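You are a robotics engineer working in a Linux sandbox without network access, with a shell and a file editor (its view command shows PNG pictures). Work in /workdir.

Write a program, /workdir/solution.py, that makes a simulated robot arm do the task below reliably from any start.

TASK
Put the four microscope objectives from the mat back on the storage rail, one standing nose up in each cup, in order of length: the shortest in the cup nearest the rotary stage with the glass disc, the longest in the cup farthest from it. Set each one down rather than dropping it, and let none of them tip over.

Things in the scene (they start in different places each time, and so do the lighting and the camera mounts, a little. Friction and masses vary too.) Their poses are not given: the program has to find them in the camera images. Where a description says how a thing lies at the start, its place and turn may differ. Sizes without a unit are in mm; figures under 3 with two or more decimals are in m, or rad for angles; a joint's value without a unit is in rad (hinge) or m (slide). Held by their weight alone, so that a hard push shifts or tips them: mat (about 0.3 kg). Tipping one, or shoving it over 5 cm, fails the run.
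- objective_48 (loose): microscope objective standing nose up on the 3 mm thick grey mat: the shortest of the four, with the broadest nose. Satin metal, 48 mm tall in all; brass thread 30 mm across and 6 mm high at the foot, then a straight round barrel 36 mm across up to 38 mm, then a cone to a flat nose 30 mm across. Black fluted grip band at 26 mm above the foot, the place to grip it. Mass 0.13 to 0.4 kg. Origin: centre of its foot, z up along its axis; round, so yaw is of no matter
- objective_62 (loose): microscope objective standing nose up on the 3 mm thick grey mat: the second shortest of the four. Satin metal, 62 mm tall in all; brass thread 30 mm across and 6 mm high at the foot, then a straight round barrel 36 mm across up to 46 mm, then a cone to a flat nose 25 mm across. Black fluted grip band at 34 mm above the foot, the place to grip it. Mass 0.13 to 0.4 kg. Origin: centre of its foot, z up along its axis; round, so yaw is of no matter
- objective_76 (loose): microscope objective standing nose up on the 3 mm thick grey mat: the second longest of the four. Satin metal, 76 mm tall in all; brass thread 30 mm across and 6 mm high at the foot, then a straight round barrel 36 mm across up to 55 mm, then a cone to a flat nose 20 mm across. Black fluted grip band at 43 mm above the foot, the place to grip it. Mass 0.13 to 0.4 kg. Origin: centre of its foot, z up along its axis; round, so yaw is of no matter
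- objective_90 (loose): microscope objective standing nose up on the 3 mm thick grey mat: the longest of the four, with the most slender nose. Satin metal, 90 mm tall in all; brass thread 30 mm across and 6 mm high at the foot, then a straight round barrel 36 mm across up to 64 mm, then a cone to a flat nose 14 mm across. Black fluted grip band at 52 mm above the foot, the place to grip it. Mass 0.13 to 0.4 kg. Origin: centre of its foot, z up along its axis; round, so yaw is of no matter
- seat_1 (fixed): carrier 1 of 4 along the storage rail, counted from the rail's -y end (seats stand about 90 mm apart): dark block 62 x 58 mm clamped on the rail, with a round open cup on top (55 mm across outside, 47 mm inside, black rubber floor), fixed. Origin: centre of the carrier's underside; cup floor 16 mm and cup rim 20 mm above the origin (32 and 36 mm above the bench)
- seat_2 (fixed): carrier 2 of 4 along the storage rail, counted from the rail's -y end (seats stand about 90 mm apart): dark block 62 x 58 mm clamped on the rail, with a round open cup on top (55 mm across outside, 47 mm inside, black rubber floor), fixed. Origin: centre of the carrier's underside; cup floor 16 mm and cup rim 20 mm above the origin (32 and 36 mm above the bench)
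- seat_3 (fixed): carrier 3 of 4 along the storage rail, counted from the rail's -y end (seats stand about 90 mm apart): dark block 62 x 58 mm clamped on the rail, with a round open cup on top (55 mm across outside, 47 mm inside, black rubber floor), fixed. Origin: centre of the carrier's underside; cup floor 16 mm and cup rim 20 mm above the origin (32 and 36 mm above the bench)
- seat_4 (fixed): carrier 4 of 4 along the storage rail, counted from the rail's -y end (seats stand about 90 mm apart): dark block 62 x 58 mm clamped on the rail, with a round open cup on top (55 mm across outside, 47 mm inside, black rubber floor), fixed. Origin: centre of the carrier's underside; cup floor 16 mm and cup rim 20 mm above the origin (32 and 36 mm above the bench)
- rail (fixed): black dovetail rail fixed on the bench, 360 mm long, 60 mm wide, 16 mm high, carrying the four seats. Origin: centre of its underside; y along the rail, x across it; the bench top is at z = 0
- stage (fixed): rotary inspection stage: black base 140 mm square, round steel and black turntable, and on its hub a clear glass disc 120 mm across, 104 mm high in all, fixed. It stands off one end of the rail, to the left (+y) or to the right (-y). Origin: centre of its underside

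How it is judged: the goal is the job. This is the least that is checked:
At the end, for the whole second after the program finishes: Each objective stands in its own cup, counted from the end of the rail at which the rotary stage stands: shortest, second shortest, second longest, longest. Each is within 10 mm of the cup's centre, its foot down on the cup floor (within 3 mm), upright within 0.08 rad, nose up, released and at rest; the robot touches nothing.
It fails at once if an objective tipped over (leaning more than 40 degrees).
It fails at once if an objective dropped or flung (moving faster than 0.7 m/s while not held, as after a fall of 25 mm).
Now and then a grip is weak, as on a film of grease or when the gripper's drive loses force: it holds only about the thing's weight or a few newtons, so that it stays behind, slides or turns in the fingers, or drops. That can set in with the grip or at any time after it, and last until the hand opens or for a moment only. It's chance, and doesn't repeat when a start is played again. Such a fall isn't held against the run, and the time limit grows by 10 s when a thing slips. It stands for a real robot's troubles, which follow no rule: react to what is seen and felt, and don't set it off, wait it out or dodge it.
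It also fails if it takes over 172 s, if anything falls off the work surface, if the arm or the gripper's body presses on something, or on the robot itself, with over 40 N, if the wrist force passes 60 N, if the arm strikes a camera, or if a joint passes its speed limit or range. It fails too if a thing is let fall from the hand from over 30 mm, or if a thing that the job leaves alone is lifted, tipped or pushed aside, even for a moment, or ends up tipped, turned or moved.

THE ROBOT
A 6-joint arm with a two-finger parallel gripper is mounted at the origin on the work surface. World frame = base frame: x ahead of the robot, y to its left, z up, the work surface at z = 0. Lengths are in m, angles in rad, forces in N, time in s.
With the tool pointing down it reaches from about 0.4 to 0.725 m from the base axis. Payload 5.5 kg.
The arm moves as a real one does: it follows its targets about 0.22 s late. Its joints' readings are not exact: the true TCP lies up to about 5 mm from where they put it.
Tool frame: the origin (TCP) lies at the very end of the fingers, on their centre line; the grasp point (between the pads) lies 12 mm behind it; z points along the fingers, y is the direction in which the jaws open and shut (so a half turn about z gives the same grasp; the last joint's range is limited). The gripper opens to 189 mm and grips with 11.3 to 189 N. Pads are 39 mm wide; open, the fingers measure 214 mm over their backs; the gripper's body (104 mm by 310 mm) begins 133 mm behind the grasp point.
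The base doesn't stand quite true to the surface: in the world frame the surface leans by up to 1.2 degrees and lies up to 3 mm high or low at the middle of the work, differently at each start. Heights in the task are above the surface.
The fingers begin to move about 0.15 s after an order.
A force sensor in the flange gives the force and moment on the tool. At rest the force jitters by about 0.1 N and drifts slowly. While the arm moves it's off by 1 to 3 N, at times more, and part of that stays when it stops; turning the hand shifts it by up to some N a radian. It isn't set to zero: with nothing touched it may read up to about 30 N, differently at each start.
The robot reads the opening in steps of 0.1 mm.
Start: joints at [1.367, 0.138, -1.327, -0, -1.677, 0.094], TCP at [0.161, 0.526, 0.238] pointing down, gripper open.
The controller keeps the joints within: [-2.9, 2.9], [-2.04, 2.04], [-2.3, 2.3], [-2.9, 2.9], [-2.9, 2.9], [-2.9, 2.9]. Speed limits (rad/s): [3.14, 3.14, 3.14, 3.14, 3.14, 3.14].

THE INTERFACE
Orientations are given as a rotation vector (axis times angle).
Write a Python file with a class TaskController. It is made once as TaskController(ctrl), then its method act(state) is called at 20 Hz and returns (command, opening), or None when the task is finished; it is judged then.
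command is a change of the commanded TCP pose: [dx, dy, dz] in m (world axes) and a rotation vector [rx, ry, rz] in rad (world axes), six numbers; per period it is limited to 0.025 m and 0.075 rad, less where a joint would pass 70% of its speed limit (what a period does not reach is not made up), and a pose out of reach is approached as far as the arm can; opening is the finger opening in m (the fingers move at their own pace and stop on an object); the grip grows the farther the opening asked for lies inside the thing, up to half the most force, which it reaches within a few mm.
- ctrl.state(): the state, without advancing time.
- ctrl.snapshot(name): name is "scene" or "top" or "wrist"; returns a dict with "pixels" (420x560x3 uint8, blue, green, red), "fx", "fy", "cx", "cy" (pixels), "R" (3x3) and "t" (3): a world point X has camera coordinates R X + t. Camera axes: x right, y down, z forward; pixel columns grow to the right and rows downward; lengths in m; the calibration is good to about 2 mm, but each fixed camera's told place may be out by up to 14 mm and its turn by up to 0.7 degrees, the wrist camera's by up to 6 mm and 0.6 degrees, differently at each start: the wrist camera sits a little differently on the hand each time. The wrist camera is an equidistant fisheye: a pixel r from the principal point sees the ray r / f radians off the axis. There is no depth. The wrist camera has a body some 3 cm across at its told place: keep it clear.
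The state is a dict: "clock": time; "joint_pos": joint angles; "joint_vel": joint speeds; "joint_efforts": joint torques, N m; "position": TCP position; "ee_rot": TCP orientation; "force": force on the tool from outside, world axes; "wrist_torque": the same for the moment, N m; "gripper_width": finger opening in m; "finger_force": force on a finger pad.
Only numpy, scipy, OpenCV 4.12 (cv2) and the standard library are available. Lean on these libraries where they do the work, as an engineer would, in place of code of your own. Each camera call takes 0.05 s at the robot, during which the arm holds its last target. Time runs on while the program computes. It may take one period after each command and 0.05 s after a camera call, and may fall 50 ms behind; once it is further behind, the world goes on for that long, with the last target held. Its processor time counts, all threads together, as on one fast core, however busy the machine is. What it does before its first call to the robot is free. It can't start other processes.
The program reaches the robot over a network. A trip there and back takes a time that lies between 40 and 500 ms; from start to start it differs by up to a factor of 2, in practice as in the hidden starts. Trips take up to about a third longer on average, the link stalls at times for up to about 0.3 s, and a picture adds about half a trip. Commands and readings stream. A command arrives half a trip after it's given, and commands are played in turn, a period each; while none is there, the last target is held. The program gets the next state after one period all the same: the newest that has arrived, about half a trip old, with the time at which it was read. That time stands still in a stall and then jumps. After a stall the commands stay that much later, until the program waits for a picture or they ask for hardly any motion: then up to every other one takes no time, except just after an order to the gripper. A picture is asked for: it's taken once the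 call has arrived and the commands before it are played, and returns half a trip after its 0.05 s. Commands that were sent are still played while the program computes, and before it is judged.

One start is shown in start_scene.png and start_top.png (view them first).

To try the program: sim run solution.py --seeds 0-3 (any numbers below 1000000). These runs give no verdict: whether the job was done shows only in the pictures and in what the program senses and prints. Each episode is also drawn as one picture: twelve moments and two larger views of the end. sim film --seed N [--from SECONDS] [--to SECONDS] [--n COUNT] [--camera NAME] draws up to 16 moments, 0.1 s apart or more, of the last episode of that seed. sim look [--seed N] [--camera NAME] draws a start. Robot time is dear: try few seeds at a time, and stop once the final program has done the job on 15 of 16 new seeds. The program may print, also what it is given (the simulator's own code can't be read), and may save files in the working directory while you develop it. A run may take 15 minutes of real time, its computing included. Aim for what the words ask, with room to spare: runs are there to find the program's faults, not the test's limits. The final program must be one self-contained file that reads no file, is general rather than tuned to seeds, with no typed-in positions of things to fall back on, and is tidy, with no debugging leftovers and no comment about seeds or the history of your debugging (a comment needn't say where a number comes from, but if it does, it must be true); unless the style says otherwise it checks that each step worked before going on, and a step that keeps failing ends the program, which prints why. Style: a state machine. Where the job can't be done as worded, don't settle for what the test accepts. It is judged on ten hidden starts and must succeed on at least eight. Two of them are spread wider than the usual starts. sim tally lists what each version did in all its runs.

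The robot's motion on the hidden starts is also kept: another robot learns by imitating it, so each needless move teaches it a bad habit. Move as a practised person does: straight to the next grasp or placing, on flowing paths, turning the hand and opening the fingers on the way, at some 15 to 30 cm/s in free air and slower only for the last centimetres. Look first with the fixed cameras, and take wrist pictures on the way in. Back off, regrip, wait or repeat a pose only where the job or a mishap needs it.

View /workdir/start_scene.png

View /workdir/start_top.png

```bash
cd /workdir; ls -la; sim --help; sim run --help; sim look --help; sim film --help; nproc; python3 -V
```

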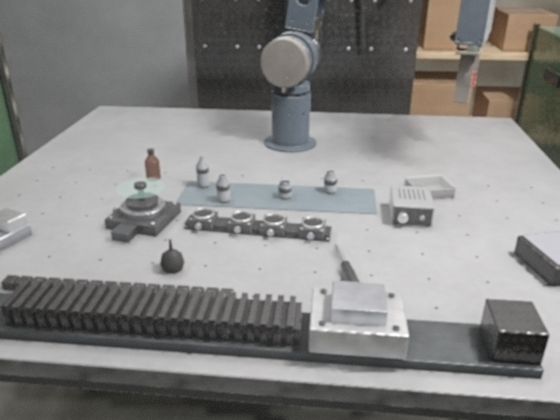

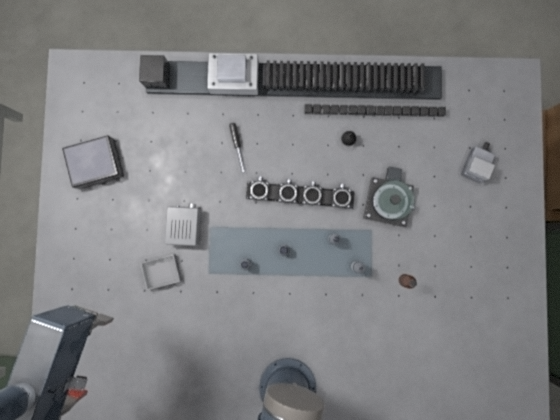

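```text
total 548
drwxr-xr-x  3 agent agent   4096 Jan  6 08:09 .
drwxr-xr-x 23 root  root    4096 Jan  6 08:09 ..
drwxr-xr-x  2 agent agent   4096 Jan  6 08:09 pics
-rw-r--r--  1 agent agent 274483 Jan  1  1970 start_scene.png
-rw-r--r--  1 agent agent 266827 Jan  1  1970 start_top.png
usage: sim [-h] {run,look,film,tally} ...

positional arguments:
  {run,look,film,tally}

options:
  -h, --help            show this help message and exit
usage: sim run [-h] [--seeds SEEDS] [--film] program

positional arguments:
  program

options:
  -h, --help     show this help message and exit
  --seeds SEEDS
  --film
usage: sim look [-h] [--seed SEED] [--camera CAMERA]

options:
  -h, --help       show this help message and exit
  --seed SEED
  --camera CAMERA
usage: sim film [-h] [--seed SEED] [--from START] [--to STOP] [--n N]
                [--camera CAMERA]

options:
  -h, --help       show this help message and exit
  --seed SEED
  --from START
  --to STOP
  --n N
  --camera CAMERA
4
Python 3.13.15
```

```bash
cd /workdir; for s in 0 1 2; do for c in scene top wrist; do sim look --seed $s --camera $c; done; done; ls pics; sim tally
```

```text
picture: /workdir/pics/look_1.png
picture: /workdir/pics/look_2.png
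picture: /workdir/pics/look_3.png
picture: /workdir/pics/look_4.png
picture: /workdir/pics/look_5.png
picture: /workdir/pics/look_6.png
picture: /workdir/pics/look_7.png
picture: /workdir/pics/look_8.png
picture: /workdir/pics/look_9.png
look_1.png
look_2.png
look_3.png
look_4.png
look_5.png
look_6.png
look_7.png
look_8.png
look_9.png
no runs yet
```

```bash
cd /workdir; python3 -c "
import cv2,numpy as np
I=[cv2.imread(f'pics/look_{i}.png') for i in range(1,10)]
print([i.shape for i in I])
cv2.imwrite('m.png',np.vstack([np.hstack(I[k*3:k*3+3]) for k in range(3)]))"
```

View /workdir/m.png

```text
[(420, 560, 3), (420, 560, 3), (420, 560, 3), (420, 560, 3), (420, 560, 3), (420, 560, 3), (420, 560, 3), (420, 560, 3), (420, 560, 3)]
```

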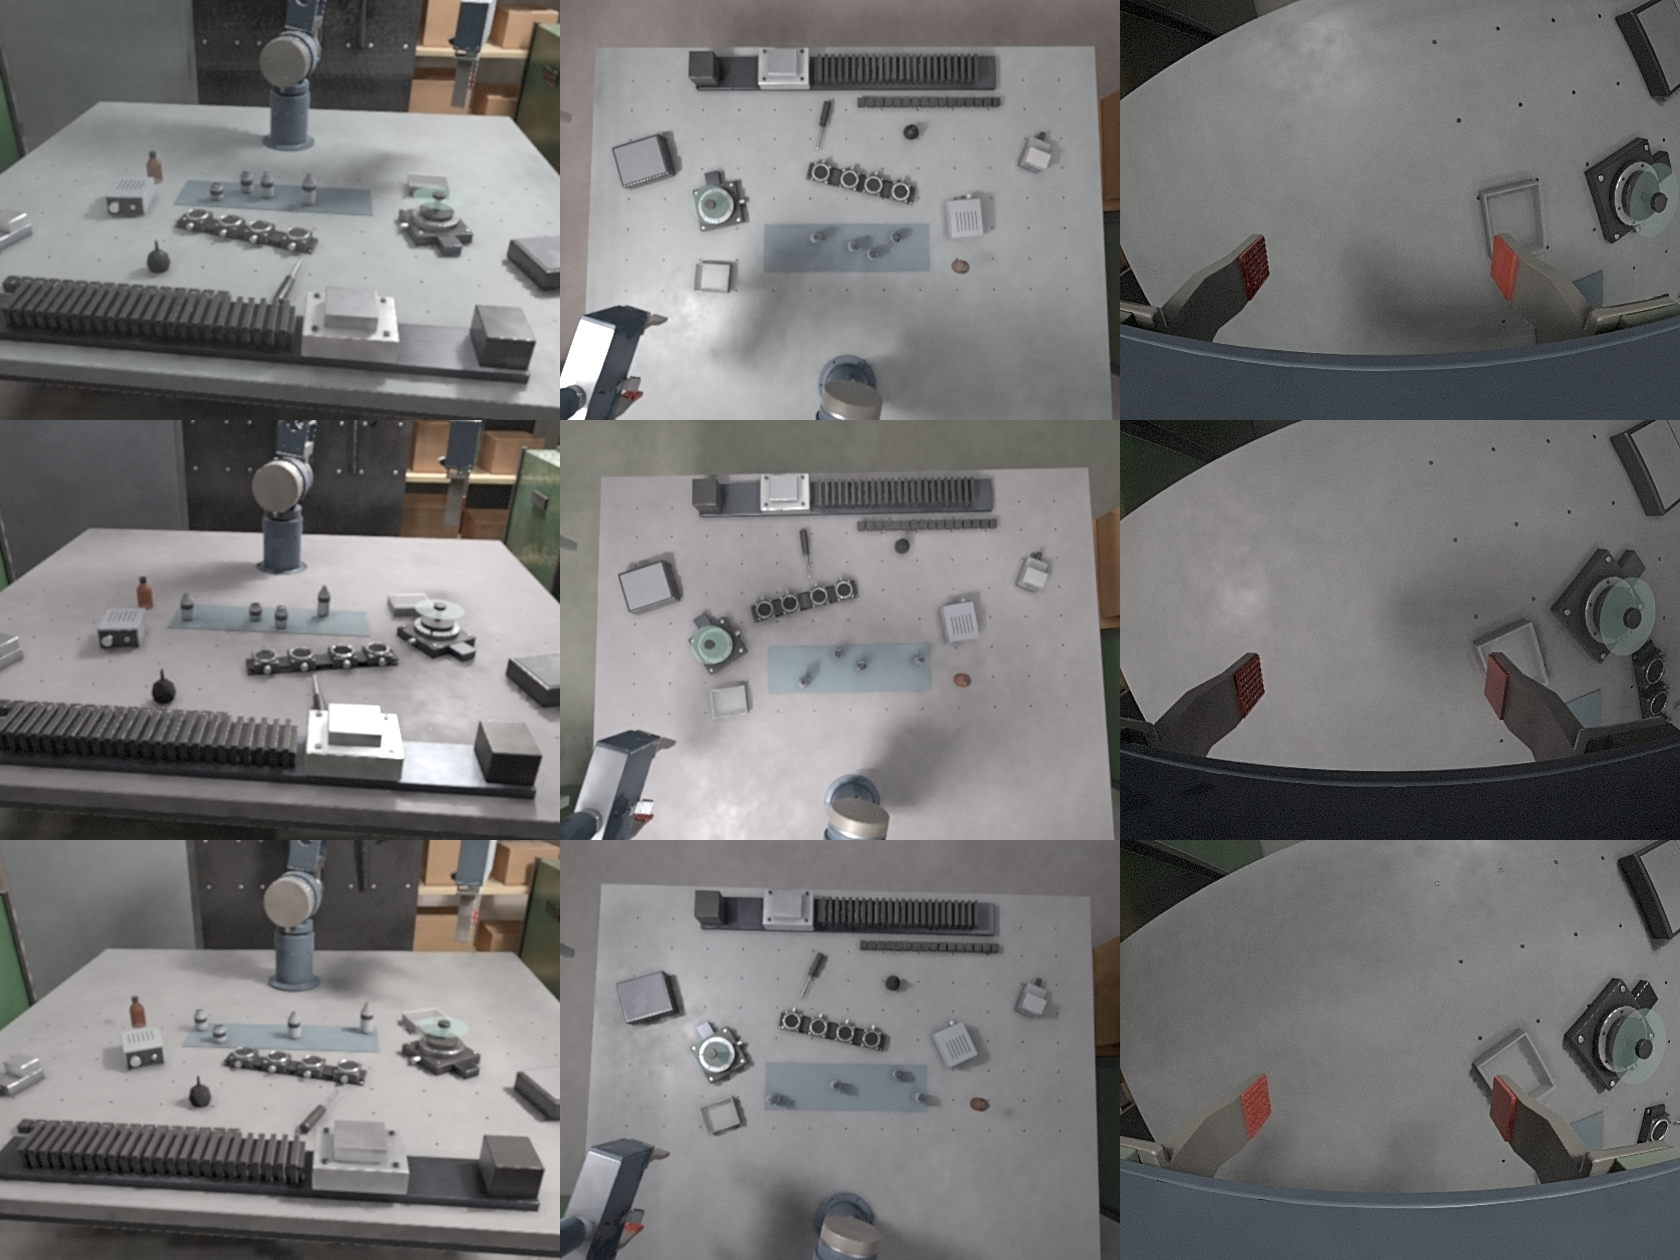

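```bash
mkdir -p /workdir/data; cd /workdir; cat > probe.py <<'E'
import numpy as np, pickle, time, os
from scipy.spatial.transform import Rotation as Ro
class TaskController:
    def __init__(s, c):
        s.c=c; s.g=s.run(); s.log=[]; s.pics=[]; s.st=c.state()
    def snap(s,n):
        t0=s.c.state()['clock']; p=s.c.snapshot(n); st=s.c.state(); s.pics.append((n,p,st,s.p.copy())); print(n,t0,st['clock'],np.round(-np.array(p['R']).T@p['t'],4),np.round(st['position'],4))
    def go(s,p,yaw,w,T):
        R=Ro.from_euler('z',yaw)*Ro.from_euler('x',np.pi)
        d=np.array(p)-s.p; r=(R*s.R.inv()).as_rotvec(); n=int(T*20)
        u=np.linspace(0,1,n+1); u=u*u*(3-2*u)
        for k in np.diff(u): yield np.r_[d*k,r*k],w
        s.p=np.array(p,float); s.R=R
        for k in range(12): yield np.zeros(6),w
    def run(s):
        st=s.st; print(st)
        s.p=np.array(st['position']); s.R=Ro.from_rotvec(st['ee_rot']); print(s.R.as_matrix())
        for n in ('top','scene','wrist'): s.snap(n)
        print({k:v for k,v in s.pics[-1][1].items() if k!='pixels'})
        m=s.R.as_matrix(); y0=np.arctan2(m[1,0],m[0,0]); print(y0)
        y=0 if abs(y0)<np.pi/2 else np.pi
        yield from s.go([.45,.1,.22],y,.07,2.5); s.snap('wrist'); s.snap('scene');s.snap('top')
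        yield from s.go([.45,-.05,.15],y,.07,1.2); s.snap('wrist')
        yield from s.go([.6,-.05,.15],y,.036,1.2); s.snap('wrist')
        yield from s.go([.6,.05,.12],y+.8,.1,1.2); s.snap('wrist');s.snap('scene')
        pickle.dump((s.pics,s.log),open('data/probe%d.pkl'%len(os.listdir('data')),'wb'))
    def act(s,st):
        s.st=st
        try: r=next(s.g)
        except StopIteration: return None
        s.log.append((st,r)); return r
E
sim run probe.py --seeds 0; ls data
```

```text
seed 0: ran (13.0 s)
  peaks (forces smoothed over 0.04 s; joint_speed as a share of its limit): {'wrist_N': 2.55, 'joint_speed': 0.24}
  printed:
    {'clock': 0.0, 'joint_pos': array([ 1.36659715e+00,  1.37981829e-01, -1.32779999e+00,  1.13659863e-04,
           -1.67669328e+00,  9.35908758e-02]), 'joint_vel': array([ 0.00090266, -0.00045762, -0.0023825 , -0.0009129 , -0.00156709,
           -0.00013611]), 'joint_efforts': array([-3.28812251e-02, -7.12007120e+01,  4.42069146e+01, -2.70025500e+00,
           -1.49229124e-01,  2.57340826e-02]), 'position': array([0.1612659 , 0.52563196, 0.23803535]), 'ee_rot': array([ 2.52598645e+00,  1.86703698e+00, -1.15104904e-03]), 'force': array([ 3.13662039,  5.71296289, -9.54907879]), 'wrist_torque': array([ 0.14584724, -0.18502836, -0.06202697]), 'finger_force': 0.0, 'gripper_width': 0.18854}
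    [[ 2.93396682e-01  9.55990744e-01 -2.89618582e-04]
     [ 9.55990375e-01 -2.93396823e-01 -8.41185807e-04]
     [-8.89139018e-04 -3.00714523e-05 -9.99999604e-01]]
    top 0.0 0.2333 [ 0.483  -0.0109  1.2935] [0.1613 0.5256 0.238 ]
    scene 0.2333 0.55 [1.7723 0.1345 0.6932] [0.1613 0.5256 0.238 ]
    wrist 0.55 0.85 [0.204  0.6175 0.483 ] [0.1613 0.5256 0.238 ]
    {'fx': 325.19226210127806, 'fy': 325.19226210127806, 'cx': 271.38835793032325, 'cy': 214.7461122602896, 'R': array([[ 0.95608742, -0.29307951,  0.00111826],
           [-0.28229081, -0.91985316,  0.27236386],
           [-0.07879563, -0.26071934, -0.96219368]]), 't': array([-0.01454344,  0.49407538,  0.64182184])}
    1.2730182468005538
    wrist 3.9667 4.2917 [0.5499 0.0866 0.4654] [0.4499 0.1004 0.2204]
    scene 4.2917 4.6 [1.7723 0.1345 0.6932] [0.45   0.1003 0.2204]
    top 4.6 4.9083 [ 0.483  -0.0109  1.2935] [0.45   0.1003 0.2204]
    wrist 6.7 7.0417 [ 0.5501 -0.0634  0.3957] [ 0.4501 -0.0497  0.1505]
    wrist 8.8333 9.175 [ 0.7    -0.0639  0.3956] [ 0.6001 -0.0502  0.1505]
    wrist 10.975 11.3 [0.6799 0.1116 0.3661] [0.6003 0.0495 0.1207]
    scene 11.3 11.6167 [1.7723 0.1345 0.6932] [0.6002 0.0497 0.1205]
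seed 0 drawn, picture: /workdir/pics/film_1_0.png
1 run
probe0.pkl
```

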